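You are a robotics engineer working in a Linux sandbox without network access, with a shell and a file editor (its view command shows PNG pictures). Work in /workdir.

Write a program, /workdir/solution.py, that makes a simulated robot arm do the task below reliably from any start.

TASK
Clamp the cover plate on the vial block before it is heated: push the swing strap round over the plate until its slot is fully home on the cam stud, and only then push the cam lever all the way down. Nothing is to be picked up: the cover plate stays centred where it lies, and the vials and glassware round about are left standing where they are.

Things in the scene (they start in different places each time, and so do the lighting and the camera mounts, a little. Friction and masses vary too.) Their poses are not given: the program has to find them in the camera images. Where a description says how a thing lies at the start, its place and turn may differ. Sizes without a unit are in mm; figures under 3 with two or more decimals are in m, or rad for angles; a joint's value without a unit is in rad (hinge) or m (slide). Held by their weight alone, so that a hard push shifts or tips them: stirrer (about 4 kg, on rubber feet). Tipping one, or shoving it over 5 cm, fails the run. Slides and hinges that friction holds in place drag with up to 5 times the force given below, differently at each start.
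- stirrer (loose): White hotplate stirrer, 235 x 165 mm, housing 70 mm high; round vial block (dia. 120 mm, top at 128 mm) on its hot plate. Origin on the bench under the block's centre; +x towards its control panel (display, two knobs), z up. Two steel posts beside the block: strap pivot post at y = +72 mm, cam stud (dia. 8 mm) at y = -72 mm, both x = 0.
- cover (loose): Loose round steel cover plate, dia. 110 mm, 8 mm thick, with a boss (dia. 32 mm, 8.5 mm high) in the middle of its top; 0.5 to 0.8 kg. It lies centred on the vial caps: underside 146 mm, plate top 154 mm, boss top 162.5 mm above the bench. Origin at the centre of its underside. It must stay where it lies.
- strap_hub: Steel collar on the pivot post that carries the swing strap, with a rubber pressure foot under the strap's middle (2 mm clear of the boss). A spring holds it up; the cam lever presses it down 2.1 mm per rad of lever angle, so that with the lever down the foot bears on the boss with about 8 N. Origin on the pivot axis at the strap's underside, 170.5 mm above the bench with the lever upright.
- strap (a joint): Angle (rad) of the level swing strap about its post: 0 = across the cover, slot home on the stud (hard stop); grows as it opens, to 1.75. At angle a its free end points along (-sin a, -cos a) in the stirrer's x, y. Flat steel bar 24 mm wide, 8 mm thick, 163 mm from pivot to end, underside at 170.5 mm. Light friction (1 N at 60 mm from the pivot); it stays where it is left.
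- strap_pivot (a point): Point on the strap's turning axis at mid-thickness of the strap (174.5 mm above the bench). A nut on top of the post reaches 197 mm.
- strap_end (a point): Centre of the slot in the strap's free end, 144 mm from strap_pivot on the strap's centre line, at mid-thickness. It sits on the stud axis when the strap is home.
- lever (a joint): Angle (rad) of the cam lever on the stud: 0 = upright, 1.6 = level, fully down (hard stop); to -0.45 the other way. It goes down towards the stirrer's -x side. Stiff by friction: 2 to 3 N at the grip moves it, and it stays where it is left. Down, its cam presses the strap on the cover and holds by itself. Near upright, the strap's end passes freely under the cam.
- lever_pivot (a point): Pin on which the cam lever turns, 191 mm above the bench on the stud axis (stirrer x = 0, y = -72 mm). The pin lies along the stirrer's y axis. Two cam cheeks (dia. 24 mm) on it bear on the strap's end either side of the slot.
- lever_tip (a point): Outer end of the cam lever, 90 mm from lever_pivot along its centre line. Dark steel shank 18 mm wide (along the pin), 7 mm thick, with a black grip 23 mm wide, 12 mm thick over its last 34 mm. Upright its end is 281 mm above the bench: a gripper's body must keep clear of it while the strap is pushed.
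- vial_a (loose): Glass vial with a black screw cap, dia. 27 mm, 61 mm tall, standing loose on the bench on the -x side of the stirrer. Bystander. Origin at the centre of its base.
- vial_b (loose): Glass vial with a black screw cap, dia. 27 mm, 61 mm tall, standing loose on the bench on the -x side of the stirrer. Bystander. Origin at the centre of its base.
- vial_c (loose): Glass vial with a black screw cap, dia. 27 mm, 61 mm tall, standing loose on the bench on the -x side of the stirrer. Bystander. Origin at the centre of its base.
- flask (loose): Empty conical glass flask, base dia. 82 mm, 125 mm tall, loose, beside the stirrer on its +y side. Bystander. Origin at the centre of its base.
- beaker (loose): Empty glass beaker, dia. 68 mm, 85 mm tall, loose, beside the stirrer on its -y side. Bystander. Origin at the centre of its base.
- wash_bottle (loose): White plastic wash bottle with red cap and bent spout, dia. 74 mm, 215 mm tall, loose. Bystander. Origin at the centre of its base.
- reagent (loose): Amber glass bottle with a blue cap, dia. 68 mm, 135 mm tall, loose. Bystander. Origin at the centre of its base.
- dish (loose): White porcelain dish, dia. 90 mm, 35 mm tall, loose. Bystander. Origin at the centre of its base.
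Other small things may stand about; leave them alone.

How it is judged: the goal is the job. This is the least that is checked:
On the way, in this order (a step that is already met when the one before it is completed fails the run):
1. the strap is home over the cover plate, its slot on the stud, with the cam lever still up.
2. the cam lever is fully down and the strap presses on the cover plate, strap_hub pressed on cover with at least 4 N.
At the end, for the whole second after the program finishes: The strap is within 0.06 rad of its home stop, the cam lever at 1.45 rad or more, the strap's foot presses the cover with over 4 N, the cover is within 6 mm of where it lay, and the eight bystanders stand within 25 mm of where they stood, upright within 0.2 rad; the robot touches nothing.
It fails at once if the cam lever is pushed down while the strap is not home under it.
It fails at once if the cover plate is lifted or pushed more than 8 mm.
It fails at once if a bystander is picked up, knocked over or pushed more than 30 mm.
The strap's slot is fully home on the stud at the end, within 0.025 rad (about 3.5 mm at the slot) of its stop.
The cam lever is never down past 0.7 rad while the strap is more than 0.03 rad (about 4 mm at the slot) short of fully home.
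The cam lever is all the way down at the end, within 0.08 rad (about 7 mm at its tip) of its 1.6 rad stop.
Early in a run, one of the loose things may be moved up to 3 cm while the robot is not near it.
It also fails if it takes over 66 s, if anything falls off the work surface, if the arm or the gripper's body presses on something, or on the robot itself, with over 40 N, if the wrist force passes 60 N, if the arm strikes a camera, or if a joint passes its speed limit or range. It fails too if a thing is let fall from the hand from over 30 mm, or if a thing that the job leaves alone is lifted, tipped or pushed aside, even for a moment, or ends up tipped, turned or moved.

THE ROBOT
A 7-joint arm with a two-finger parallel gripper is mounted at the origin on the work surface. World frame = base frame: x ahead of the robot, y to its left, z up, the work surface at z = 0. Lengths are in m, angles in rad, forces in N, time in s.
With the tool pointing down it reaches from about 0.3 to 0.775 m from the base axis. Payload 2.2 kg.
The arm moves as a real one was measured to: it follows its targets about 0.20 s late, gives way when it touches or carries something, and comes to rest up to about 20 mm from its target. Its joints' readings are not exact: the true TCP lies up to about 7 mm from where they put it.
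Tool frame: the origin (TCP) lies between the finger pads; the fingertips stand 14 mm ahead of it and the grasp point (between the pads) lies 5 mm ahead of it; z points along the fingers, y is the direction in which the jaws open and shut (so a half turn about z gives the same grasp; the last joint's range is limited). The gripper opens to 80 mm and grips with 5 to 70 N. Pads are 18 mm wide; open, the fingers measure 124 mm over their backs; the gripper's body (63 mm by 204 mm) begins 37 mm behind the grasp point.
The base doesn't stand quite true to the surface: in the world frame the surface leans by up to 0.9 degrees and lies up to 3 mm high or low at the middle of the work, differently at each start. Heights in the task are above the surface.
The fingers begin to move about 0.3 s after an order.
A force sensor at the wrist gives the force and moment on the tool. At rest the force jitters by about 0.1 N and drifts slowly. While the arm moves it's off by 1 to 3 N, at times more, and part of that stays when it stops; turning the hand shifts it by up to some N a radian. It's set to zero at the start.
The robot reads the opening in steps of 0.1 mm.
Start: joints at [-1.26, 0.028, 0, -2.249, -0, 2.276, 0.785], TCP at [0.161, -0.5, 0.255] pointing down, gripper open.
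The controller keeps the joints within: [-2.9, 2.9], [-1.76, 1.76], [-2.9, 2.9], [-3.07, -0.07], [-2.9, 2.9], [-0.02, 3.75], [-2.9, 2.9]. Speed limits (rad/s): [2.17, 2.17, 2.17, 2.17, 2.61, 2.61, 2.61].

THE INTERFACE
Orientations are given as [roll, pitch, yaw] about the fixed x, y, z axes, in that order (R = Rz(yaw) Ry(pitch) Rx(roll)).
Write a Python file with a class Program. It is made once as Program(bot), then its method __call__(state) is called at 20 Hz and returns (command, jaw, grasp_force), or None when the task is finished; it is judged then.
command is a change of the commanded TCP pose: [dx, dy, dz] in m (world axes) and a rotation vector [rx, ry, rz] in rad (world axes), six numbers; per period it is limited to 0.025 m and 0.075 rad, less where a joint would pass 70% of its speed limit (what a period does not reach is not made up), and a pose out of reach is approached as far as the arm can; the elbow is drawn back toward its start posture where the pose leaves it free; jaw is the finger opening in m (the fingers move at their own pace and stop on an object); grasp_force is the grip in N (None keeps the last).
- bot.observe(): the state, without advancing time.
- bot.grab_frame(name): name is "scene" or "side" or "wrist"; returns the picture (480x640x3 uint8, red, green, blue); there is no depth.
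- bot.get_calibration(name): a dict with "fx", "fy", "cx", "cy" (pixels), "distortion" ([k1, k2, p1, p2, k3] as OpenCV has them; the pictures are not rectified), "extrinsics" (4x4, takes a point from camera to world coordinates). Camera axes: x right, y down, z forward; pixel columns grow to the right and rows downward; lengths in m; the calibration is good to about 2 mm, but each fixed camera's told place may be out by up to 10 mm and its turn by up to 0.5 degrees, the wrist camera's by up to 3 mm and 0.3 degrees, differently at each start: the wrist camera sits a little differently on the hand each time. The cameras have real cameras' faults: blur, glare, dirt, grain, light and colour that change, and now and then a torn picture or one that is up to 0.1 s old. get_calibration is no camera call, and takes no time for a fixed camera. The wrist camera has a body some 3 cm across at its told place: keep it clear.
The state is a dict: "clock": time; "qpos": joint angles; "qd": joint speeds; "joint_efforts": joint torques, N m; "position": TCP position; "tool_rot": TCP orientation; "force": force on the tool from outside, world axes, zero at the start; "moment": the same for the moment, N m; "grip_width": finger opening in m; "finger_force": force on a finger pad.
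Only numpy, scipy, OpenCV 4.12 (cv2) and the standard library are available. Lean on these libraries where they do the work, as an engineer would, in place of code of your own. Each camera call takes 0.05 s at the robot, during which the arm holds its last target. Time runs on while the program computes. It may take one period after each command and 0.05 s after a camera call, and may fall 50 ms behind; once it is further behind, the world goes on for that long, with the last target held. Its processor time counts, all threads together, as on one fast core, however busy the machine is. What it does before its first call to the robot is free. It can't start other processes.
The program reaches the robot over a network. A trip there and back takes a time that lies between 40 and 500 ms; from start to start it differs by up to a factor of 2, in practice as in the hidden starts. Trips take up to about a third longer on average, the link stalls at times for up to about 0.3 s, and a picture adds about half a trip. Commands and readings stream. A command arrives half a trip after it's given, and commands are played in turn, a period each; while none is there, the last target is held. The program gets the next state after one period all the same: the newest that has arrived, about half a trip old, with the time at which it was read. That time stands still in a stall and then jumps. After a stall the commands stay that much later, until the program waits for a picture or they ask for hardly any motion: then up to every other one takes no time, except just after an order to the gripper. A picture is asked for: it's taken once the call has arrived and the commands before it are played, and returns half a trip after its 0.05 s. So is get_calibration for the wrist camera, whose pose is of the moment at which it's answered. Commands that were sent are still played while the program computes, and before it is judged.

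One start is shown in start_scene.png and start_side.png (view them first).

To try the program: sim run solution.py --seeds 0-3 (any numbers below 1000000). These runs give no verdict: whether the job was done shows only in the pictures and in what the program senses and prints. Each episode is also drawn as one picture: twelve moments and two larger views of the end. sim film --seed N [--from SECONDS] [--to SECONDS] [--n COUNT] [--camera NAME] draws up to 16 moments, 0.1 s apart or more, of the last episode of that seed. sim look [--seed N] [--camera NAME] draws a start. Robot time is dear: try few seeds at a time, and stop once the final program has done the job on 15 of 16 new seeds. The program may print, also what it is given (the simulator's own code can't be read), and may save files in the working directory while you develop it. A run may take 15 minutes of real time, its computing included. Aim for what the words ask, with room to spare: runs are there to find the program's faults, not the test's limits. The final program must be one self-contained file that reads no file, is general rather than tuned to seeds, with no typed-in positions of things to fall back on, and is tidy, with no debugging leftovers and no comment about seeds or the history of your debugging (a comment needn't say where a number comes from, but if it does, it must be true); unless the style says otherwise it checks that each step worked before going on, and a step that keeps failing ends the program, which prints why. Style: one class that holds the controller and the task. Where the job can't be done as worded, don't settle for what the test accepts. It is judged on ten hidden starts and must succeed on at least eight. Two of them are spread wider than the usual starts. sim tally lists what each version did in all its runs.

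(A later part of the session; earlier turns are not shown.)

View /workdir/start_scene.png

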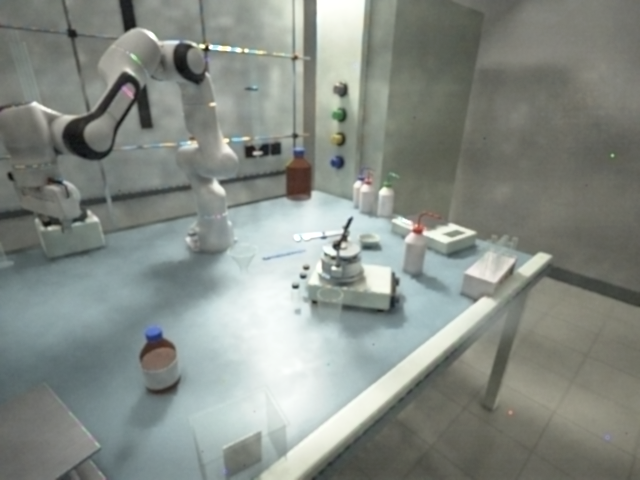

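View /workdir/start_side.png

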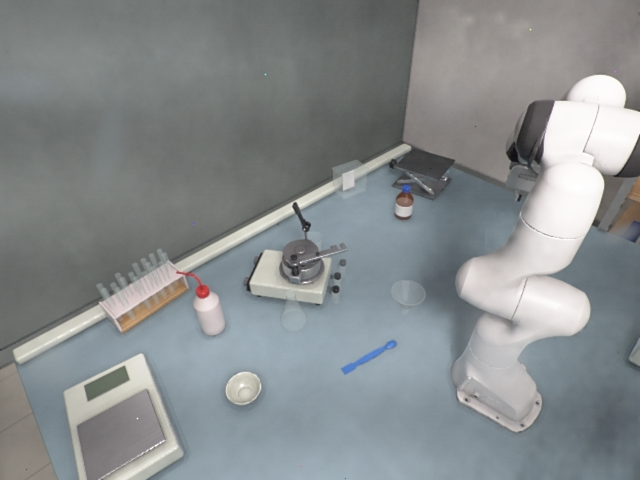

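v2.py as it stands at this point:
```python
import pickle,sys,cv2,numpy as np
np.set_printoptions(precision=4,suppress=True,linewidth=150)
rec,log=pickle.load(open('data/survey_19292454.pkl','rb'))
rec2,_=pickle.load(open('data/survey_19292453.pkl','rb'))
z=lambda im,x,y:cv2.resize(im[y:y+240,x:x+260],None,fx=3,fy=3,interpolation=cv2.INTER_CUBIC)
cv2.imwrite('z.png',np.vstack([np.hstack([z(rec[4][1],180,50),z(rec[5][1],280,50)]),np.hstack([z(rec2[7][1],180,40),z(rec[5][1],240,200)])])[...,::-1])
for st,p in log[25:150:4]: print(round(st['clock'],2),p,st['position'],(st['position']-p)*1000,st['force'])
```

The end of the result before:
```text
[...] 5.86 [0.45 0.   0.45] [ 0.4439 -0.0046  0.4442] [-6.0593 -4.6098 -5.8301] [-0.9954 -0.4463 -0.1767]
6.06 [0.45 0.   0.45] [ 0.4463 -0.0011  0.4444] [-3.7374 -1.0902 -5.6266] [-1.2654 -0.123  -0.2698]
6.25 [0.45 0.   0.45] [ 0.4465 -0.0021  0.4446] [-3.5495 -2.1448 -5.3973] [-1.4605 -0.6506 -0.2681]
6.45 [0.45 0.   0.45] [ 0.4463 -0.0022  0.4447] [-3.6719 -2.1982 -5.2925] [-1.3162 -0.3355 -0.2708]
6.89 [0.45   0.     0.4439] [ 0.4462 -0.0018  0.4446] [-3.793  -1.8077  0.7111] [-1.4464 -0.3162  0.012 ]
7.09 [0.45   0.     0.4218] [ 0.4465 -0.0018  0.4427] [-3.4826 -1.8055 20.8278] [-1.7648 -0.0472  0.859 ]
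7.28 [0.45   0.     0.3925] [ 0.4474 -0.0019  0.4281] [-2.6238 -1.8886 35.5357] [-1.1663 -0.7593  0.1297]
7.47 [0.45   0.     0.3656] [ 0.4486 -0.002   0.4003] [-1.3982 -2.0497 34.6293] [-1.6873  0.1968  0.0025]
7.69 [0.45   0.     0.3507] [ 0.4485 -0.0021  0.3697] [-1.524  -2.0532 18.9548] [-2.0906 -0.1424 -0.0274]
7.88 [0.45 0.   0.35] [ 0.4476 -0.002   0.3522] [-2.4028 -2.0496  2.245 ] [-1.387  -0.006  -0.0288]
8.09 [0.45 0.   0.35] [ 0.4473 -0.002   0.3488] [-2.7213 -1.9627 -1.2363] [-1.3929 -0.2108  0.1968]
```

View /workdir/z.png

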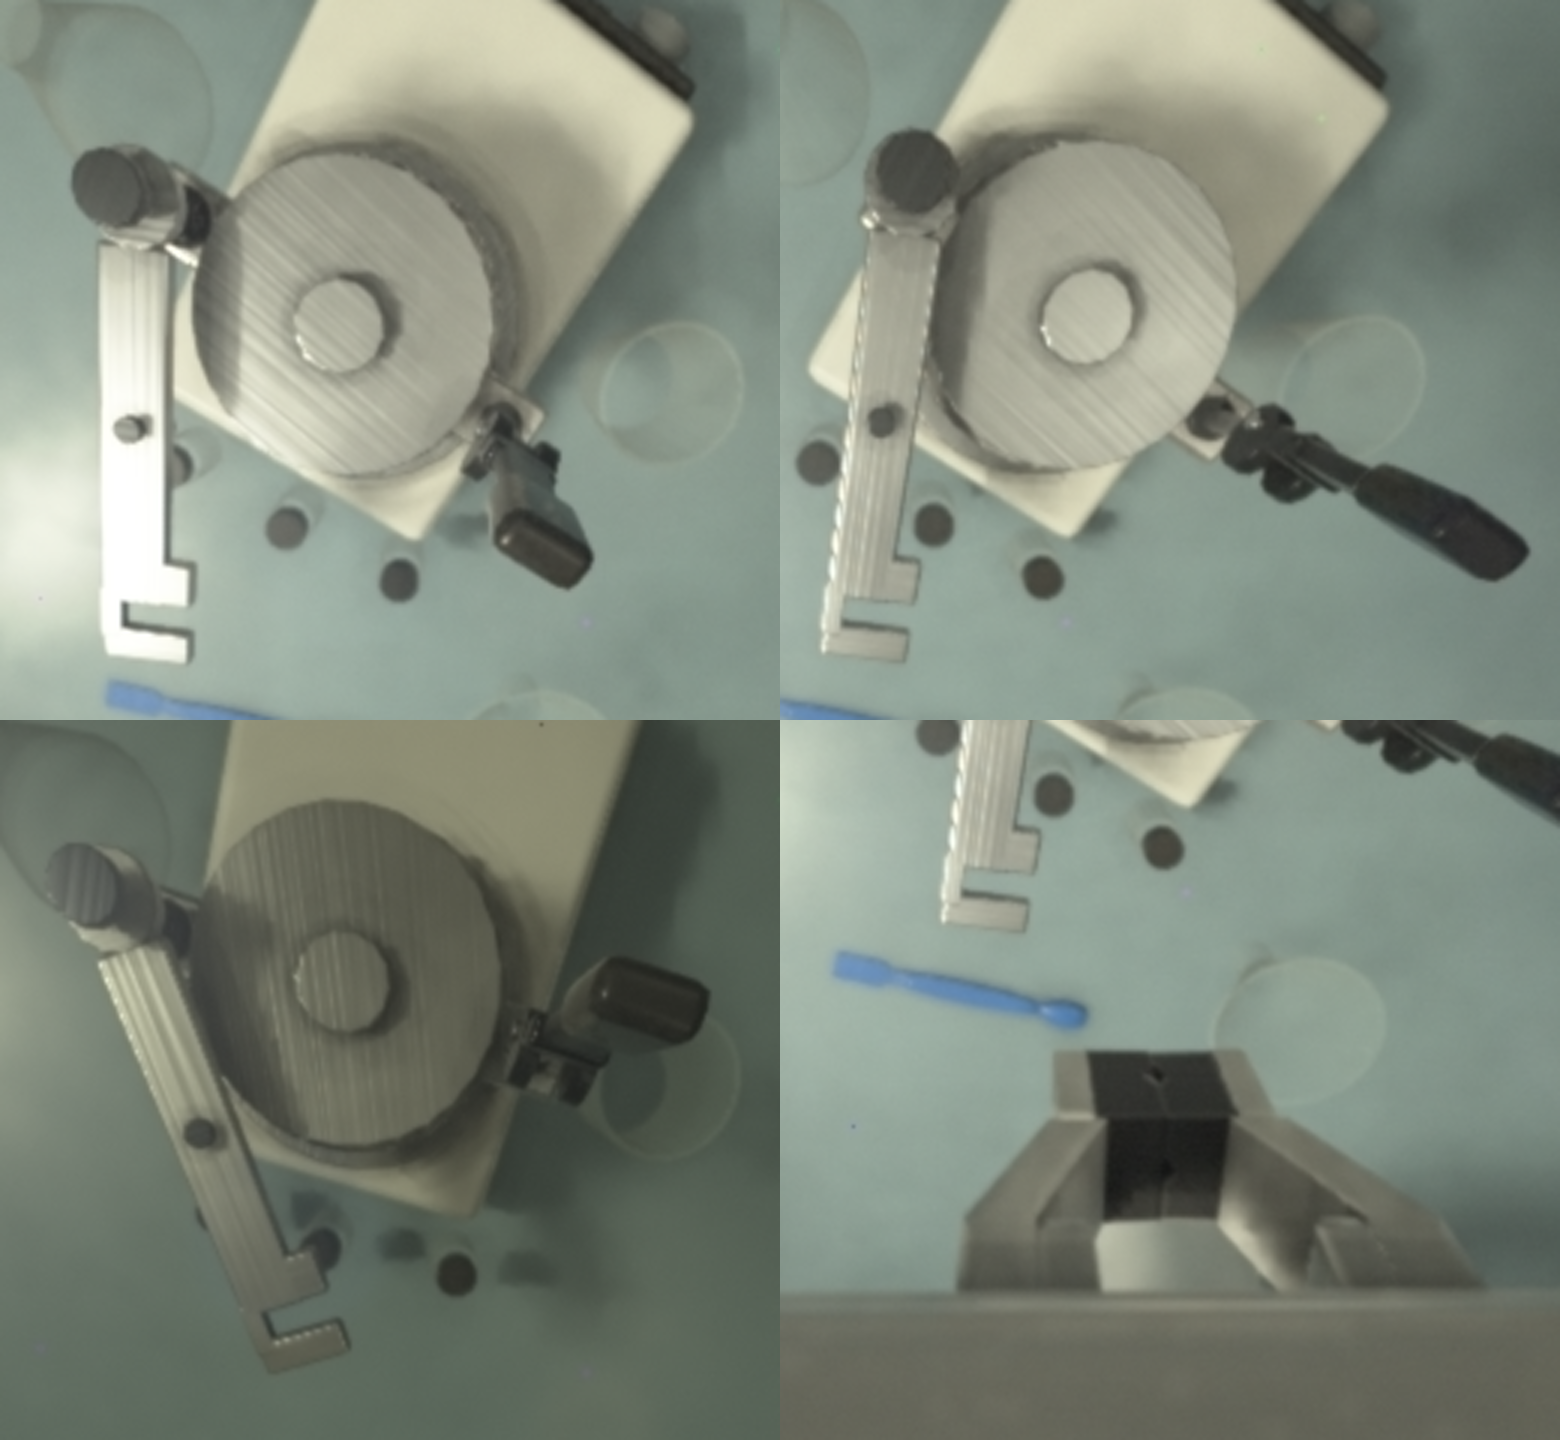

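```bash
cd /workdir; cat > v3.py <<'E'
import pickle,sys,cv2,numpy as np
rec,log=pickle.load(open('data/survey_19292454.pkl','rb'))
def proj(c,P):
    T=c['extrinsics'];q=(P-T[:3,3])@T[:3,:3]
    return q[...,0]/q[...,2]*c['fx']+c['cx'],q[...,1]/q[...,2]*c['fy']+c['cy']
def back(c,u,v,z):
    T=c['extrinsics'];d=T[:3,:3]@[(u-c['cx'])/c['fx'],(v-c['cy'])/c['fy'],1];return T[:3,3]+d*(z-T[2,3])/d[2]
def tri(obs):
    A=0;b=0
    for c,u,v in obs:
        T=c['extrinsics'];d=T[:3,:3]@[(u-c['cx'])/c['fx'],(v-c['cy'])/c['fy'],1];d/=np.linalg.norm(d);M=np.eye(3)-np.outer(d,d);A=A+M;b=b+M@T[:3,3]
    return np.linalg.solve(A,b)
c4,c5=rec[4][2],rec[5][2]
f4=lambda x,y:(c4,180+(x+.5)/3-.5,50+(y+.5)/3-.5); f5=lambda x,y:(c5,280+(x-780+.5)/3-.5,50+(y+.5)/3-.5)
B=tri([f4(339,326),f5(1087,316)]);N=tri([f4(107,186),f5(916,170)]);print(B,N,np.linalg.norm((B-N)[:2]))
yaw=np.arctan2(*(N-B)[1::-1])-np.pi/2;print(yaw)
dz=B[2]-.1625
def rect(i,z,o,yaw,x0,x1,y0,y1,s):
    X,Y=np.meshgrid(np.arange(x0,x1,1/s),np.arange(y1,y0,-1/s));c,sn=np.cos(yaw),np.sin(yaw)
    P=np.stack([o[0]+(c*X-sn*Y)/1e3,o[1]+(sn*X+c*Y)/1e3,X*0+z+dz],-1)
    u,v=proj(rec[i][2],P);im=cv2.remap(rec[i][1],u.astype('f4'),v.astype('f4'),cv2.INTER_CUBIC)
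    for x in range(x0,x1,20): cv2.line(im,(int((x-x0)*s),0),(int((x-x0)*s),9999),(255,0,0),1);cv2.putText(im,str(x),(int((x-x0)*s),12),0,.4,(255,255,0))
    for y in range(y0,y1,20): cv2.line(im,(0,int((y1-y)*s)),(9999,int((y1-y)*s)),(255,0,0),1);cv2.putText(im,str(y),(0,int((y1-y)*s)),0,.4,(255,255,0))
    return im
E=back(*f5(865,642),.1785+dz); E=back(*f5(866,662),.1785+dz)
a=np.arctan2(*(back(*f5(870,540),.1785+dz)-N)[1::-1])
a=np.arctan2(*(back(*f5(882,420),.1785+dz)-N)[1::-1])
r1=np.hstack([rect(i,.07,B,yaw,-120,200,-120,120,2.5) for i in(3,7)])
r2=np.hstack([rect(i,.1785,N,a,-20,180,-40,40,4) for i in(4,5)])
r3=np.hstack([rect(i,z,B,yaw,-100,100,-100,100,4) for i,z in((4,.154),(5,.197))])
cv2.imwrite('z.png',np.vstack([r1,r2,r3])[...,::-1])
E
python3 v3.py
```

View /workdir/z.png

```text
[0.51583972 0.04923228 0.16212537] [0.55393432 0.11096999 0.19894759] 0.07254476475435194
-0.5528542890803172
```

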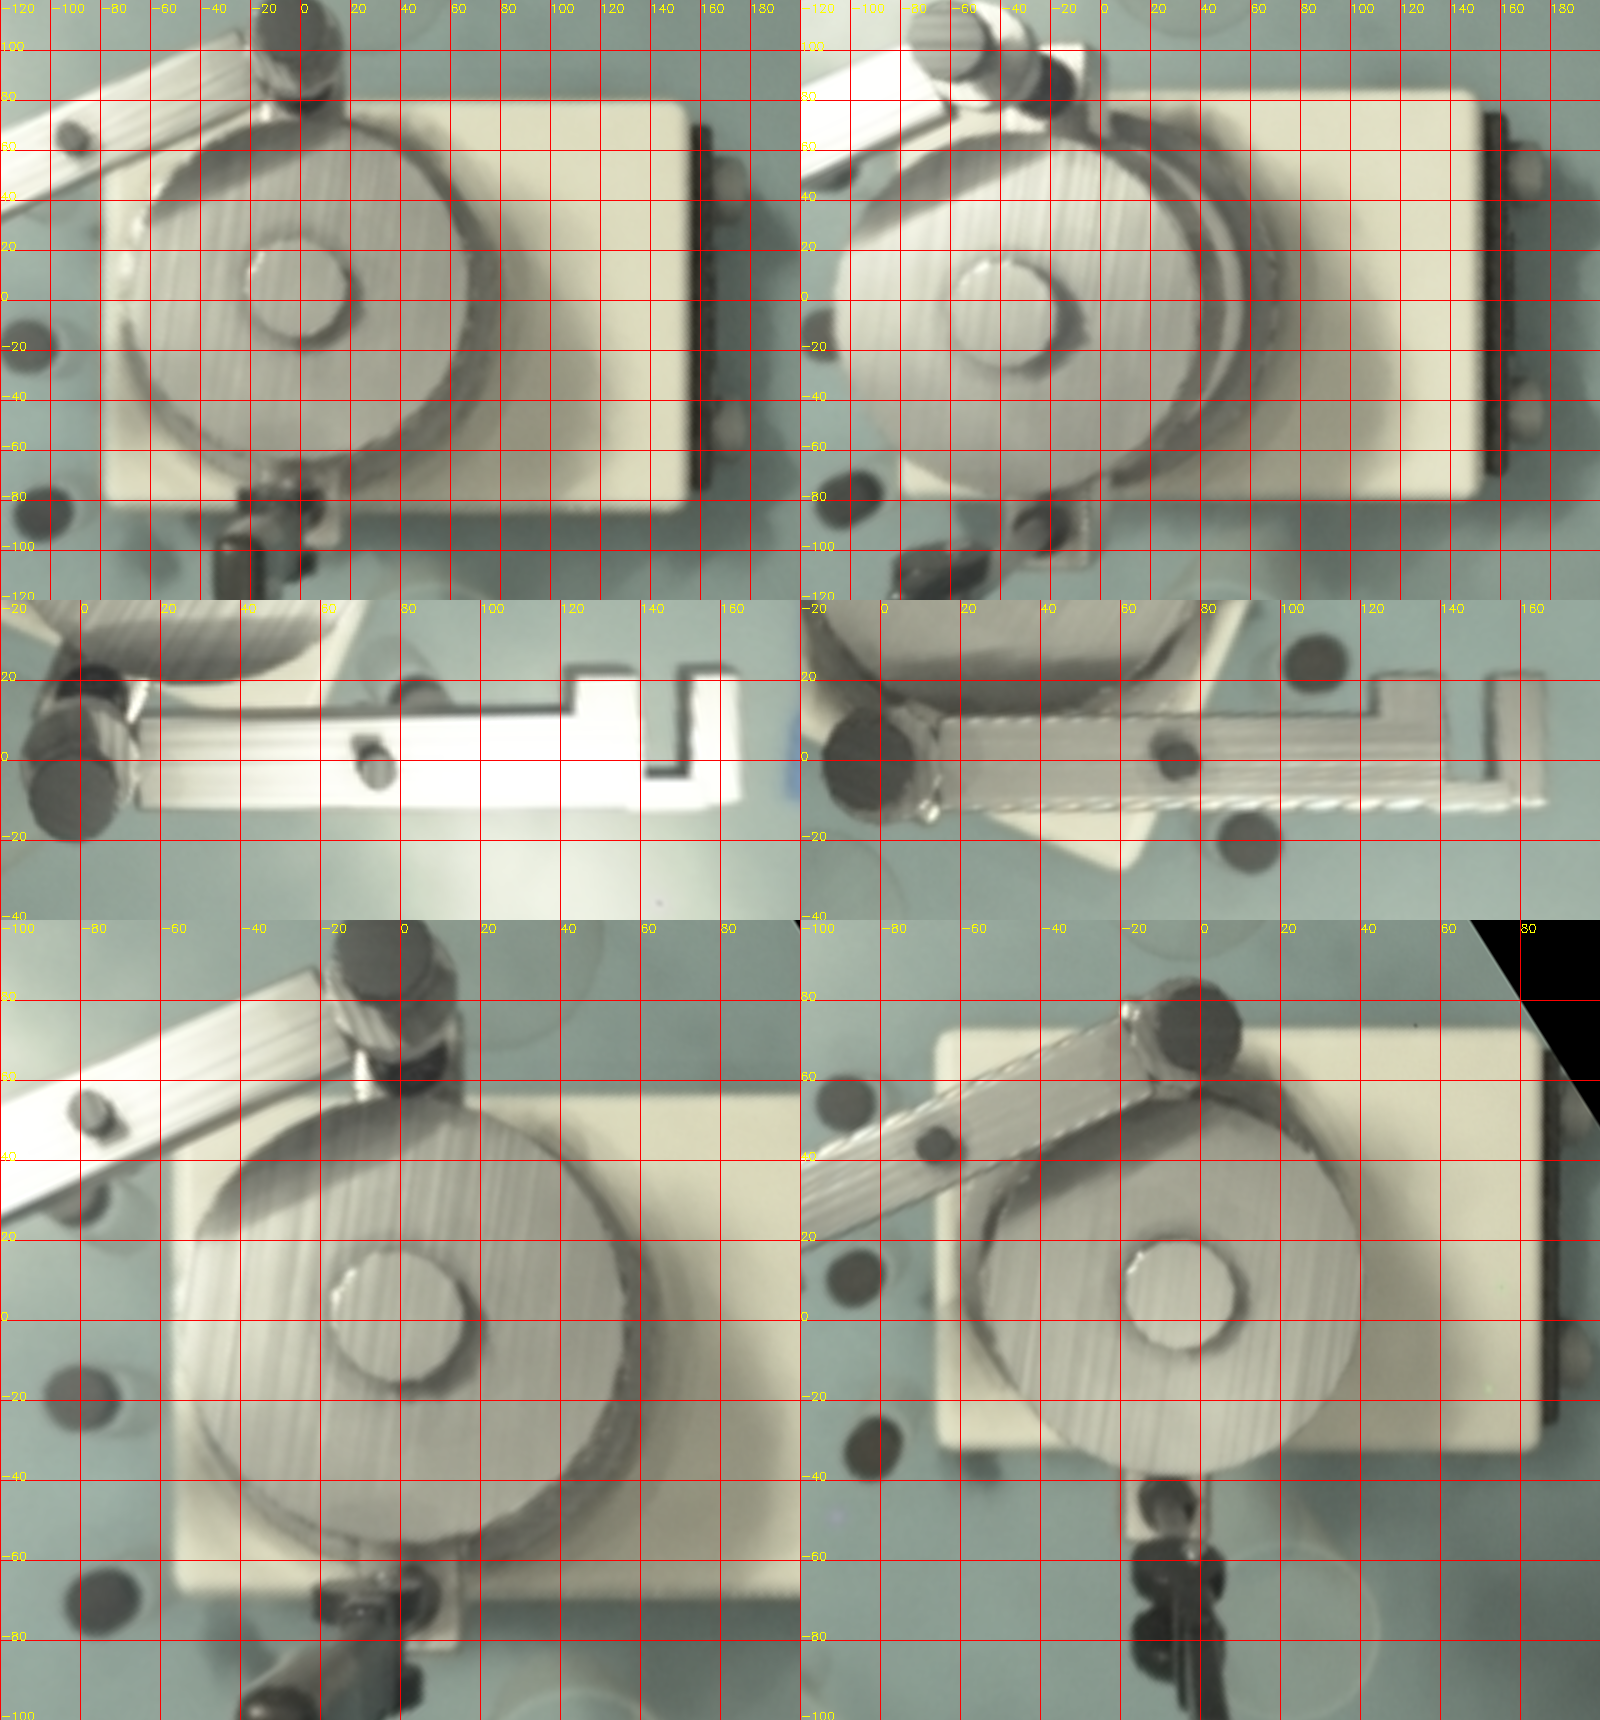

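```bash
cd /workdir; cat > solution.py <<'E'
"""Clamp the cover plate on the vial block: swing the strap home, then push the cam lever down.

An edge model of the stirrer and its clamp is fitted to wrist camera pictures. The closed
fingers then push the strap and the lever along their arcs until the wrist sensor feels the
hard stop, and a new picture checks each step.

Lengths are in m. The stirrer frame has its origin on the bench under the block, x towards the
control panel and z up. A "pose" is [x, y, z, roll, pitch, yaw, strap angle, lever angle].
"""
import itertools

import cv2
import numpy as np
from scipy.ndimage import map_coordinates, maximum_filter
from scipy.optimize import least_squares
from scipy.spatial.transform import Rotation

PERIOD = 0.05
TIME_LIMIT = 66.0
YAW, STRAP, LEVER = 5, 6, 7

# Stirrer and clamp.
COVER_RADIUS, COVER_TOP = 0.055, 0.154
STRAP_PIVOT = np.array([0.0, 0.072, 0.1785])  # on the strap's top face
STRAP_HALF_WIDTH, STRAP_OPEN = 0.012, 1.75
LEVER_PIVOT = np.array([0.0, -0.072, 0.191])
GRIP_HALF_THICKNESS, LEVER_BACK, LEVER_DOWN = 0.006, -0.45, 1.6

# Hand.
TIP_AHEAD = 0.014
TIP_HALF_X, TIP_HALF_Y = 0.009, 0.014  # closed fingertips, along tool x and y
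HAND_ROW = 300  # the hand shows in the wrist picture below this row
GRIP_FORCE = 40.0

# Places of the TCP.
SURVEY = np.array([0.52, 0.0, 0.47])  # world frame: the middle of the reach is in view
CLOSE_LOOK = np.array([-0.08, -0.018, 0.345])  # stirrer frame: camera over the cover
SIDE_LOOK = np.array([-0.11, 0.04, 0.27])  # stirrer frame: slanted view of the lowered lever
TRAVEL_HEIGHT = 0.33  # fingertips clear of the upright lever

# Pushes.
STRAP_RADIUS, STRAP_TIP_HEIGHT = 0.102, 0.166
STRAP_LEAN = 0.26  # leans the gripper's body away from the upright lever
LEVER_RADIUS = 0.078
STANDOFF = 0.02
CREEP_SPEED = 0.006
STOP_FORCE = 6.0  # rise over the running drag that marks a hard stop
MAX_FORCE = 30.0

# Checks.
STRAP_TOLERANCE, LEVER_TOLERANCE = 0.02, 0.07
MIN_SUPPORT = 0.5  # share of a part's visible outline that must lie on picture edges
ATTEMPTS = 3


class Program:
    def __init__(self, bot):
        self.bot = bot
        self.model = self.build_model()
        self.state = None
        self.target = self.target_rot = None  # commanded TCP pose
        self.trim = np.zeros(3)  # added to a wanted position to make up for the arm's sag
        self.pose = None
        self.steps = self.task()

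    def __call__(self, state):
        self.state = state
        try:
            command = next(self.steps, None)
        except RuntimeError as failure:
            print(f"Stopped at {state['clock']:.1f} s: {failure}")
            return None
        return None if command is None else (command, 0.0, GRIP_FORCE)

    # ------------------------------------------------------------------ task

    def task(self):
        self.target = self.position()
        self.target_rot = Rotation.from_euler("xyz", self.state["tool_rot"])
        yield from self.find_stirrer()
        yield from self.close_strap()
        yield from self.lower_lever()
        print(f"Clamped at {self.state['clock']:.1f} s: strap {self.pose[STRAP]:.3f} rad, "
              f"lever {self.pose[LEVER]:.3f} rad.")

    def find_stirrer(self):
        yield from self.move(self.target + [0.06, 0.04, 0.15], self.target_rot, speed=0.25)
        for shift in ([0, 0, 0], [0.06, 0.08, 0], [0.06, -0.08, 0]):
            yield from self.move(SURVEY + shift, self.hand_down(0.0), speed=0.3)
            view = yield from self.take_view()
            pose, support = self.fit(view, self.search(view))
            if min(support["housing"], support["cover"]) >= MIN_SUPPORT:
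                self.pose = pose
                yield from self.inspect(CLOSE_LOOK)
                return
        raise RuntimeError("the stirrer was not found in the wrist pictures")

    def close_strap(self):
        for _ in range(ATTEMPTS):
            if self.pose[LEVER] > 0.6:
                raise RuntimeError("the lever is not up, so the strap cannot pass under it")
            stopped = yield from self.push_strap()
            yield from self.inspect(CLOSE_LOOK)
            if stopped and abs(self.pose[STRAP]) < STRAP_TOLERANCE:
                return
        raise RuntimeError(f"the strap will not go home (at {self.pose[STRAP]:.3f} rad)")

    def lower_lever(self):
        for _ in range(ATTEMPTS):
            stopped = yield from self.push_lever()
            yield from self.inspect(SIDE_LOOK)
            if stopped and self.pose[LEVER] > LEVER_DOWN - LEVER_TOLERANCE:
                return
        raise RuntimeError(f"the lever will not go down (at {self.pose[LEVER]:.3f} rad)")

    def inspect(self, place):
        """Update the pose from a picture taken at a place in the stirrer frame."""
        for shift in ([0, 0, 0], [0, 0.03, 0.01], [-0.02, -0.02, 0.02]):
            yield from self.move(self.to_world(place + shift), self.hand_down(self.pose[YAW]))
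            view = yield from self.take_view()
            pose, support = self.fit(view, self.search(view))
            if min(support.values()) >= MIN_SUPPORT:
                self.pose = pose
                return
        raise RuntimeError(f"the clamp cannot be made out in the wrist pictures: {support}")

    def push_strap(self):
        """Sweep the strap home with the back of the closed fingers. True if it met its stop."""
        def path(travel):
            swing = Rotation.from_euler("z", travel / STRAP_RADIUS)
            rot = swing * Rotation.from_euler("x", -STRAP_LEAN) * self.hand_down(np.pi / 2)
            tip = STRAP_PIVOT + swing.apply([-STRAP_HALF_WIDTH - TIP_HALF_Y, -STRAP_RADIUS, 0])
            tip[2] = STRAP_TIP_HEIGHT
            return self.hand_pose(tip, rot)

        start = -self.pose[STRAP] * STRAP_RADIUS - STANDOFF
        place, rot = path(start)
        yield from self.approach(place, rot)
        stopped = yield from self.push(path, start, speed=0.05)
        place, rot = path(-STANDOFF)
        yield from self.move(place, rot, speed=0.05)
        yield from self.rise()
        return stopped

    def push_lever(self):
        """Push the lever down with the edge of the fingertips. True if it met its stop."""
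        def path(travel):
            swing = Rotation.from_euler("y", -LEVER_DOWN - travel / LEVER_RADIUS)
            edge = LEVER_PIVOT + swing.apply([GRIP_HALF_THICKNESS, 0, LEVER_RADIUS])
            return self.hand_pose(edge + [TIP_HALF_X, 0, 0], self.hand_down(0.0))

        # A lever that leans back overhangs the fingertips' path and needs more room.
        overhang = 0.02 * max(0.0, -self.pose[LEVER])
        start = (self.pose[LEVER] - LEVER_DOWN) * LEVER_RADIUS - STANDOFF - overhang
        place, rot = path(start)
        yield from self.approach(place, rot)
        stopped = yield from self.push(path, start, speed=0.04)
        yield from self.move(path(0.0)[0] + [0, 0, 0.04], rot, speed=0.08)
        return stopped

    # ---------------------------------------------------------------- motion

    def position(self):
        return np.array(self.state["position"], float)

    def force(self):
        return np.array(self.state["force"], float)

    @staticmethod
    def hand_down(yaw):
        return Rotation.from_euler("xyz", [np.pi, 0.0, yaw])

    def to_world(self, point):
        return self.pose[:3] + Rotation.from_euler("xyz", self.pose[3:6]).apply(point)

    def hand_pose(self, tip, rot):
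        """World TCP pose for a fingertip place and a hand turn given in the stirrer frame."""
        tcp = tip - rot.apply([0, 0, TIP_AHEAD])
        return self.to_world(tcp), Rotation.from_euler("xyz", self.pose[3:6]) * rot

    def step_to(self, place, rot):
        """The command that takes the target to a wanted pose in one period."""
        target = place + self.trim
        command = np.r_[target - self.target, (rot * self.target_rot.inv()).as_rotvec()]
        self.target, self.target_rot = target, rot
        return command

    def hold(self, seconds):
        for _ in range(round(seconds / PERIOD)):
            yield np.zeros(6)

    def settle(self):
        """Wait until the commands are played and the readings show the arm at rest."""
        yield from self.hold(0.35)
        self.bot.get_calibration("wrist")  # is answered only after the commands before it
        yield from self.hold(0.1)

    def move(self, place, rot, speed=0.18, guard=None):
        """Straight move at a mean speed. Breaks off (False) if the force changes by `guard`."""
        origin, origin_rot, rest = self.target - self.trim, self.target_rot, self.force()
        turn = (rot * origin_rot.inv()).as_rotvec()
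        seconds = max(np.linalg.norm(place - origin) / speed, np.linalg.norm(turn) / 0.8, 0.4)
        for u in np.linspace(0, 1, int(seconds / PERIOD) + 1)[1:]:
            if guard and np.linalg.norm(self.force() - rest) > guard:
                return False
            u = u * u * (3 - 2 * u)
            yield self.step_to(origin + u * (place - origin),
                               Rotation.from_rotvec(u * turn) * origin_rot)
        return True

    def rise(self):
        place = self.target - self.trim
        place[2] = max(place[2], TRAVEL_HEIGHT)
        yield from self.move(place, self.target_rot)

    def approach(self, place, rot):
        """Come down on a place from above, taking up the arm's sag on the way."""
        yield from self.rise()
        yield from self.move(np.r_[place[:2], TRAVEL_HEIGHT], rot)
        above = place + [0, 0, 0.035]
        yield from self.move(above, rot, speed=0.12)
        yield from self.settle()
        self.trim += above - self.position()
        if not (yield from self.move(place, rot, speed=0.04, guard=8.0)):
            yield from self.rise()
            raise RuntimeError("the fingers met something on their way down")
        yield from self.settle()

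    def push(self, path, start, speed):
        """Follow path(travel) from `start` to a hard stop that is expected at travel 0.

        The hand creeps over the last stretch. The stop counts as met when the force along the
        path rises well above the drag felt on the way.
        """
        marks = np.arange(start - 0.02, 0.04, 0.001)
        places = np.array([path(mark)[0] for mark in marks])
        tangents = np.gradient(places, axis=0)
        tangents /= np.linalg.norm(tangents, axis=1, keepdims=True)
        rest, travel, pace, drags, loads = self.force(), start, 0.0, [], []
        while travel < 0.035:
            nearest = np.argmin(np.linalg.norm(places - self.position(), axis=1))
            tangent, error = tangents[nearest], places[nearest] - self.position()
            self.trim += 0.03 * (error - (error @ tangent) * tangent)
            force = self.force() - rest
            loads.append(-force @ tangent)
            load = np.median(loads[-3:])
            if marks[nearest] < -0.008:
                drags.append(load)
            elif load > np.median(drags[-15:]) + STOP_FORCE:
                yield from self.hold(0.3)
                return True
            if np.linalg.norm(force) > MAX_FORCE:
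                break
            pace = min(pace + 0.1 * PERIOD, speed, max(CREEP_SPEED, 2.0 * (-0.004 - travel)))
            travel += pace * PERIOD
            yield self.step_to(*path(travel))
        return False

    # ----------------------------------------------------------------- model

    @staticmethod
    def build_model():
        """Each part's outline in its own frame, as short segments (n, 2, 3).

        With each segment go the normals (n, 2, 3) of the faces that meet there: it is an
        outline edge when just one of them faces the camera.
        """
        def line(corners, faces=((0, 0, 1), (0, 0, -1)), spacing=0.004):
            segments = []
            for a, b in itertools.pairwise(np.array(corners, float)):
                count = max(2, round(np.linalg.norm(b - a) / spacing))
                segments += itertools.pairwise(np.linspace(a, b, count + 1))
            return np.array(segments), np.tile(np.array(faces, float), (len(segments), 1, 1))

        def circle(y, z, radius, count):
            t = np.linspace(0, 2 * np.pi, count + 1)
            return line(np.c_[radius * np.cos(t), y + radius * np.sin(t), np.full_like(t, z)],
                        spacing=1.0)

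        def box_edges(half_x, half_y, low, high, ends):
            edges = [line([(i * half_x, j * half_y, low), (i * half_x, j * half_y, high)],
                          ((i, 0, 0), (0, j, 0)), 0.002) for i in (-1, 1) for j in (-1, 1)]
            for i in (-1, 1) if ends else ():
                edges.append(line([(i * half_x, -half_y, high), (i * half_x, half_y, high)],
                                  ((i, 0, 0), (0, 0, 1)), 0.002))
                edges.append(line([(-half_x, i * half_y, high), (half_x, i * half_y, high)],
                                  ((0, i, 0), (0, 0, 1)), 0.002))
            return edges

        housing = [(-80, -82), (155, -82), (155, 82), (-80, 82), (-80, -82)]
        strap = [(12, -17), (12, -122), (21, -122), (21, -139), (-5, -139), (-5, -149),
                 (21, -149), (21, -163), (-12, -163), (-12, -17)]
        parts = {
            "housing": [line([(x / 1e3, y / 1e3, 0.068) for x, y in housing], spacing=0.008)],
            "cover": [circle(0, COVER_TOP, COVER_RADIUS, 36), circle(0, 0.1625, 0.016, 12),
                      circle(STRAP_PIVOT[1], 0.197, 0.011, 12)],
            "strap": [line([(x / 1e3, y / 1e3, 0) for x, y in strap], spacing=0.003)],
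            "lever": box_edges(0.005, 0.0105, 0.058, 0.089, True)
            + box_edges(0.0035, 0.009, 0.016, 0.054, False),
        }
        return {name: tuple(np.concatenate(a) for a in zip(*lines)) for name, lines in parts.items()}

    @staticmethod
    def part_frames(poses, part):
        """World rotations (m, 3, 3) and origins (m, 3) of a part at several poses."""
        rot, origin = Rotation.from_euler("xyz", poses[:, 3:6]), poses[:, :3]
        if part == "strap":
            origin = origin + rot.apply(STRAP_PIVOT)
            rot = rot * Rotation.from_euler("z", -poses[:, [STRAP]])
        elif part == "lever":
            origin = origin + rot.apply(LEVER_PIVOT)
            rot = rot * Rotation.from_euler("y", -poses[:, [LEVER]])
        return rot.as_matrix(), origin

    def project_part(self, view, poses, part):
        """Pixels (m, n, 2), unit normals (m, n, 2) and in-view flags (m, n) of an outline."""
        segments, faces = self.model[part]
        rot, origin = self.part_frames(np.atleast_2d(poses), part)
        ends = segments.reshape(-1, 3) @ rot.transpose(0, 2, 1) + origin[:, None]
        ends = self.project(view, ends).reshape(len(rot), -1, 2, 2)
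        pixels, along = ends.mean(axis=2), ends[:, :, 1] - ends[:, :, 0]
        normals = along[..., ::-1] * [1, -1] / (np.linalg.norm(along, axis=-1)[..., None] + 1e-9)
        eye = np.einsum("mji,mj->mi", rot, view["eye"] - origin)
        facing = np.einsum("nfi,mni->mnf", faces, eye[:, None] - segments[:, 0])
        inside = ((pixels > 4) & (pixels < [635, HAND_ROW])).all(axis=-1)
        return pixels, normals, inside & (facing.prod(axis=-1) < 0)

    def unhidden(self, view, pose, part):
        """Flags the segments that nothing covers, taking the covering parts as level discs."""
        def world(name, points):
            rot, origin = self.part_frames(pose[None], name)
            return np.array(points) @ rot[0].T + origin[0]

        blockers = [
            ("cover", [(0, 0, 0.09)], 0.072), ("cover", [(0, 0, COVER_TOP)], 0.057),
            ("cover", [(0, y, z) for y in (-0.072, 0.072) for z in (0.11, 0.15, 0.19)], 0.016),
            ("strap", [(0, -y, 0) for y in np.arange(0, 0.16, 0.01)], 0.015),
            ("lever", [(0, 0, z) for z in np.arange(0, 0.091, 0.01)], 0.014),
        ]
        points = world(part, self.model[part][0].mean(axis=1))
        rays = view["eye"] - points
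        free = np.ones(len(points), bool)
        for name, centres, radius in blockers if part != "lever" else ():
            offsets = world(name, centres)[:, None] - points
            misses = offsets - rays * (offsets[..., 2] / rays[:, 2])[..., None]
            free &= ~((offsets[..., 2] > 0.005) & (np.linalg.norm(misses, axis=-1) < radius)).any(0)
        return free

    # ---------------------------------------------------------------- vision

    def take_view(self):
        yield from self.hold(0.55)
        picture = self.bot.grab_frame("wrist")
        return self.make_view(picture, self.bot.get_calibration("wrist"))

    def make_view(self, picture, calibration):
        matrix = np.array([[calibration["fx"], 0, calibration["cx"]],
                           [0, calibration["fy"], calibration["cy"]], [0, 0, 1]])
        extrinsics = np.array(calibration["extrinsics"], float)
        picture = cv2.undistort(picture, matrix, np.array(calibration["distortion"], float))
        image = np.log(picture.astype(np.float32) + 25)  # evens out light and shade
        return {"eye": extrinsics[:3, 3], "projection": matrix @ extrinsics[:3, :3].T,
                "image": image, "fine": self.edge_tensor(image, 0.8),
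                "coarse": self.edge_field(image, 1.3)}

    @staticmethod
    def project(view, points):
        rays = (points - view["eye"]) @ view["projection"].T
        return rays[..., :2] / np.maximum(rays[..., 2:], 1e-3)

    @staticmethod
    def edge_tensor(image, blur):
        """Gradient products xx, xy and yy, averaged over the colours."""
        image = cv2.GaussianBlur(image, (0, 0), blur)
        gx = cv2.Sobel(image, cv2.CV_32F, 1, 0, scale=1 / 8)
        gy = cv2.Sobel(image, cv2.CV_32F, 0, 1, scale=1 / 8)
        return [cv2.transform(g, np.full((1, 3), 1 / 3)) for g in (gx * gx, gx * gy, gy * gy)]

    def edge_field(self, image, blur):
        """Edge direction as a doubled-angle vector whose length levels off at 1 on clear edges."""
        xx, xy, yy = self.edge_tensor(image, blur)
        strength = xx + yy + 0.012 ** 2
        return (xx - yy) / strength, 2 * xy / strength

    @staticmethod
    def sample(image, pixels):
        return map_coordinates(image, [pixels[..., 1], pixels[..., 0]], order=1, mode="nearest")

    def score(self, view, poses, part):
        """How well a part's outline runs along picture edges, for each of several poses."""
        pixels, normals, seen = self.project_part(view, poses, part)
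        nx, ny = normals[..., 0], normals[..., 1]
        cos2, sin2 = (self.sample(field, pixels) for field in view["coarse"])
        agreement = cos2 * (nx * nx - ny * ny) + sin2 * 2 * nx * ny
        return (agreement * seen).sum(axis=1) / np.sqrt(seen.sum(axis=1) + 1)

    def scan(self, view, pose, index, values, parts):
        """The best pose, and its score, when one entry is tried at each of `values`."""
        poses = np.tile(pose, (len(values), 1))
        poses[:, index] = values
        scores = sum(self.score(view, poses, part) for part in parts)
        return poses[np.argmax(scores)], scores.max()

    def find_discs(self, view, count=5):
        """World x, y of the likeliest cover-sized discs at the height of the cover's top."""
        cell, half = (view["eye"][2] - COVER_TOP) / 200, 170
        corner = np.r_[view["eye"][:2] - half * cell, COVER_TOP] - view["eye"]
        warp = view["projection"] @ np.c_[[cell, 0, 0], [0, cell, 0], corner]
        plan = cv2.warpPerspective(view["image"][:HAND_ROW], warp, (2 * half, 2 * half),
                                   flags=cv2.INTER_LINEAR | cv2.WARP_INVERSE_MAP,
                                   borderMode=cv2.BORDER_REPLICATE)
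        reach = int(COVER_RADIUS / cell) + 4
        y, x = np.mgrid[-reach:reach + 1, -reach:reach + 1]
        ring, angle = np.exp(-(np.hypot(x, y) - COVER_RADIUS / cell) ** 2), 2 * np.arctan2(y, x)
        cos2, sin2 = self.edge_field(plan, 1.0)
        votes = (cv2.filter2D(cos2, -1, ring * np.cos(angle))
                 + cv2.filter2D(sin2, -1, ring * np.sin(angle)))
        rows, columns = np.nonzero(votes == maximum_filter(votes, 7))
        best = np.argsort(-votes[rows, columns])[:count]
        return view["eye"][:2] + (np.c_[columns[best], rows[best]] - half) * cell

    def search(self, view):
        """A rough pose of the stirrer from one picture, with no prior."""
        yaws = np.arange(-np.pi, np.pi, 0.03)
        found = [self.scan(view, np.r_[centre, np.zeros(6)], YAW, yaws, ("housing", "cover"))
                 for centre in self.find_discs(view)]
        return max(found, key=lambda item: item[1])[0]

    def match(self, view, pose, part, reach):
        """Picture edges across a part's visible segments: indices, pixels, normals, found flags."""
        pixels, normals, seen = (a[0] for a in self.project_part(view, pose, part))
        index = np.flatnonzero(seen & self.unhidden(view, pose, part))
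        pixels, normals = pixels[index], normals[index]
        shifts = np.arange(-reach, reach + 0.1, 0.25)
        probes = pixels[:, None] + shifts[:, None] * normals[:, None]
        xx, xy, yy = (self.sample(product, probes) for product in view["fine"])
        nx, ny = normals[:, :1], normals[:, 1:]
        across = xx * nx * nx + 2 * xy * nx * ny + yy * ny * ny
        peak = np.zeros_like(across, bool)
        peak[:, 1:-1] = (across[:, 1:-1] >= across[:, :-2]) & (across[:, 1:-1] > across[:, 2:])
        peak &= (across > 0.008 ** 2) & (across > 0.75 * (xx + yy))
        merit = peak * across ** 0.25 * np.exp(-(shifts / reach) ** 2)
        edges = probes[np.arange(len(index)), merit.argmax(axis=1)]
        return index, edges, normals, peak.any(axis=1)

    def refine(self, view, pose, parts, reaches):
        """Pull the parts' outlines onto the nearest picture edges, holding the bench near level."""
        for reach in reaches:
            matches = {part: self.match(view, pose, part, reach) for part in parts}

            def residuals(poses):
                rows = [poses[:, 2:5] / [0.006, 0.003, 0.003], (poses - pose) / 0.1]
                for part, (index, edges, normals, found) in matches.items():
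                    pixels = self.project_part(view, poses, part)[0][:, index]
                    rows.append(((pixels - edges) * normals).sum(axis=-1)[:, found])
                return np.hstack(rows)

            def jacobian(x):
                rows = residuals(x + np.vstack([np.zeros(8), 1e-5 * np.eye(8)]))
                return (rows[1:] - rows[0]).T / 1e-5

            pose = least_squares(lambda x: residuals(x[None])[0], pose, jacobian, loss="soft_l1",
                                 f_scale=0.5, x_scale="jac", max_nfev=6).x
        return pose

    def fit(self, view, pose):
        """The full pose from a rough one, and the share of each outline that lies on edges."""
        pose = self.refine(view, pose, ("housing", "cover"), (5, 3))
        pose = self.scan(view, pose, STRAP, np.arange(-0.04, STRAP_OPEN + 0.05, 0.01), ("strap",))[0]
        pose = self.refine(view, pose, ("housing", "cover", "strap"), (3, 2))
        angles = np.arange(LEVER_BACK - 0.04, LEVER_DOWN + 0.06, 0.015)
        pose = self.scan(view, pose, LEVER, angles, ("lever",))[0]
        pose = self.refine(view, pose, self.model, (3, 2))
        found = {part: self.match(view, pose, part, 2)[3] for part in self.model}
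        return pose, {part: float(flags.sum() / max(len(flags), 20)) for part, flags in found.items()}
E
cat > off.py <<'E'
import pickle,sys,cv2,numpy as np,time
cv2.setNumThreads(1)
from solution import *
np.set_printoptions(precision=4,suppress=True,linewidth=170)
P=Program(None)
def draw(im,view,pose,S=2.5,W=520):
    c=P.project(view,pose[:3]+[0,0,.16]);o=c-W/S/2*np.array([1,.9])
    o=np.round(o)
    out=cv2.warpAffine(im,np.array([[S,0,-o[0]*S],[0,S,-o[1]*S]]),(W,W),flags=cv2.INTER_CUBIC)
    for part in P.model:
        idx,e,n,f=P.match(view,pose,part,2);px=P.project_part(view,pose,part)[0][0][idx]
        for p,k in zip(px,f): cv2.circle(out,tuple(np.round((p-o)*S).astype(int).tolist()),1,(0,255,0) if k else (255,0,0),-1)
    return out
if __name__=='__main__':
  tiles=[]
  for f in sys.argv[1:]:
    d=pickle.load(open(f,'rb'));print(f)
    for r in d[0]:
        if r[0]!='wrist' or r[3]['clock']<1: continue
        t=time.process_time();v=P.make_view(r[1],r[2]);p0=P.search(v);p,s=P.fit(v,p0);t=time.process_time()-t
        print(p,' '.join(f'{x:.2f}' for x in s.values()),f'{t:.2f}s');tiles.append(draw(r[1],v,p,S=max(1.2,(v['eye'][2]-.16)*6.5)))
  while len(tiles)%4: tiles.append(tiles[0]*0)
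  for k in range(0,len(tiles),12):
    T=tiles[k:k+12];cv2.imwrite(f'z{k//12}.png',np.vstack([np.hstack(T[i:i+4]) for i in range(0,len(T),4)])[...,::-1])
E
OMP_NUM_THREADS=1 python3 off.py data/survey*
```

View /workdir/z0.png

```text
data/survey_19292453.pkl
[ 0.6477  0.0314  0.002  -0.0077 -0.0013 -0.2725  0.9897 -0.0295] 0.91 0.95 0.91 0.86 0.41s
[ 0.6466  0.0335 -0.0019 -0.0257 -0.0014 -0.2911  0.9674  0.6282] 0.85 0.89 0.89 0.52 0.36s
[ 0.6464  0.0389  0.0015  0.0034 -0.001  -0.2874  0.9745  1.261 ] 0.94 0.87 0.99 0.16 0.32s
[ 0.6503  0.0379 -0.0089 -0.0113 -0.0014 -0.2714  0.9853  0.7098] 0.92 0.93 0.86 0.38 0.36s
[ 0.6479  0.0383 -0.0006 -0.0032  0.0008 -0.2735  0.9848 -0.0274] 0.97 0.91 0.91 0.65 0.36s
data/survey_19292454.pkl
[ 0.516   0.0475  0.001   0.0047  0.0067 -0.5574  1.1601  0.1011] 0.95 0.88 0.92 0.63 0.40s
[ 0.5155  0.05    0.0016  0.0048  0.0054 -0.5529  1.1583  0.0989] 0.93 0.88 0.93 0.57 0.36s
[ 0.5148  0.0531  0.0048  0.0129  0.0082 -0.551   1.1602  0.0912] 0.97 0.95 0.92 0.89 0.36s
[ 0.5155  0.0496  0.     -0.0003  0.0065 -0.5484  1.1516  0.1076] 0.84 0.86 0.93 0.73 0.38s
[ 0.5155  0.0518  0.0004  0.0004  0.0022 -0.5503  1.1629 -0.0726] 0.89 0.91 1.00 0.35 0.37s
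```

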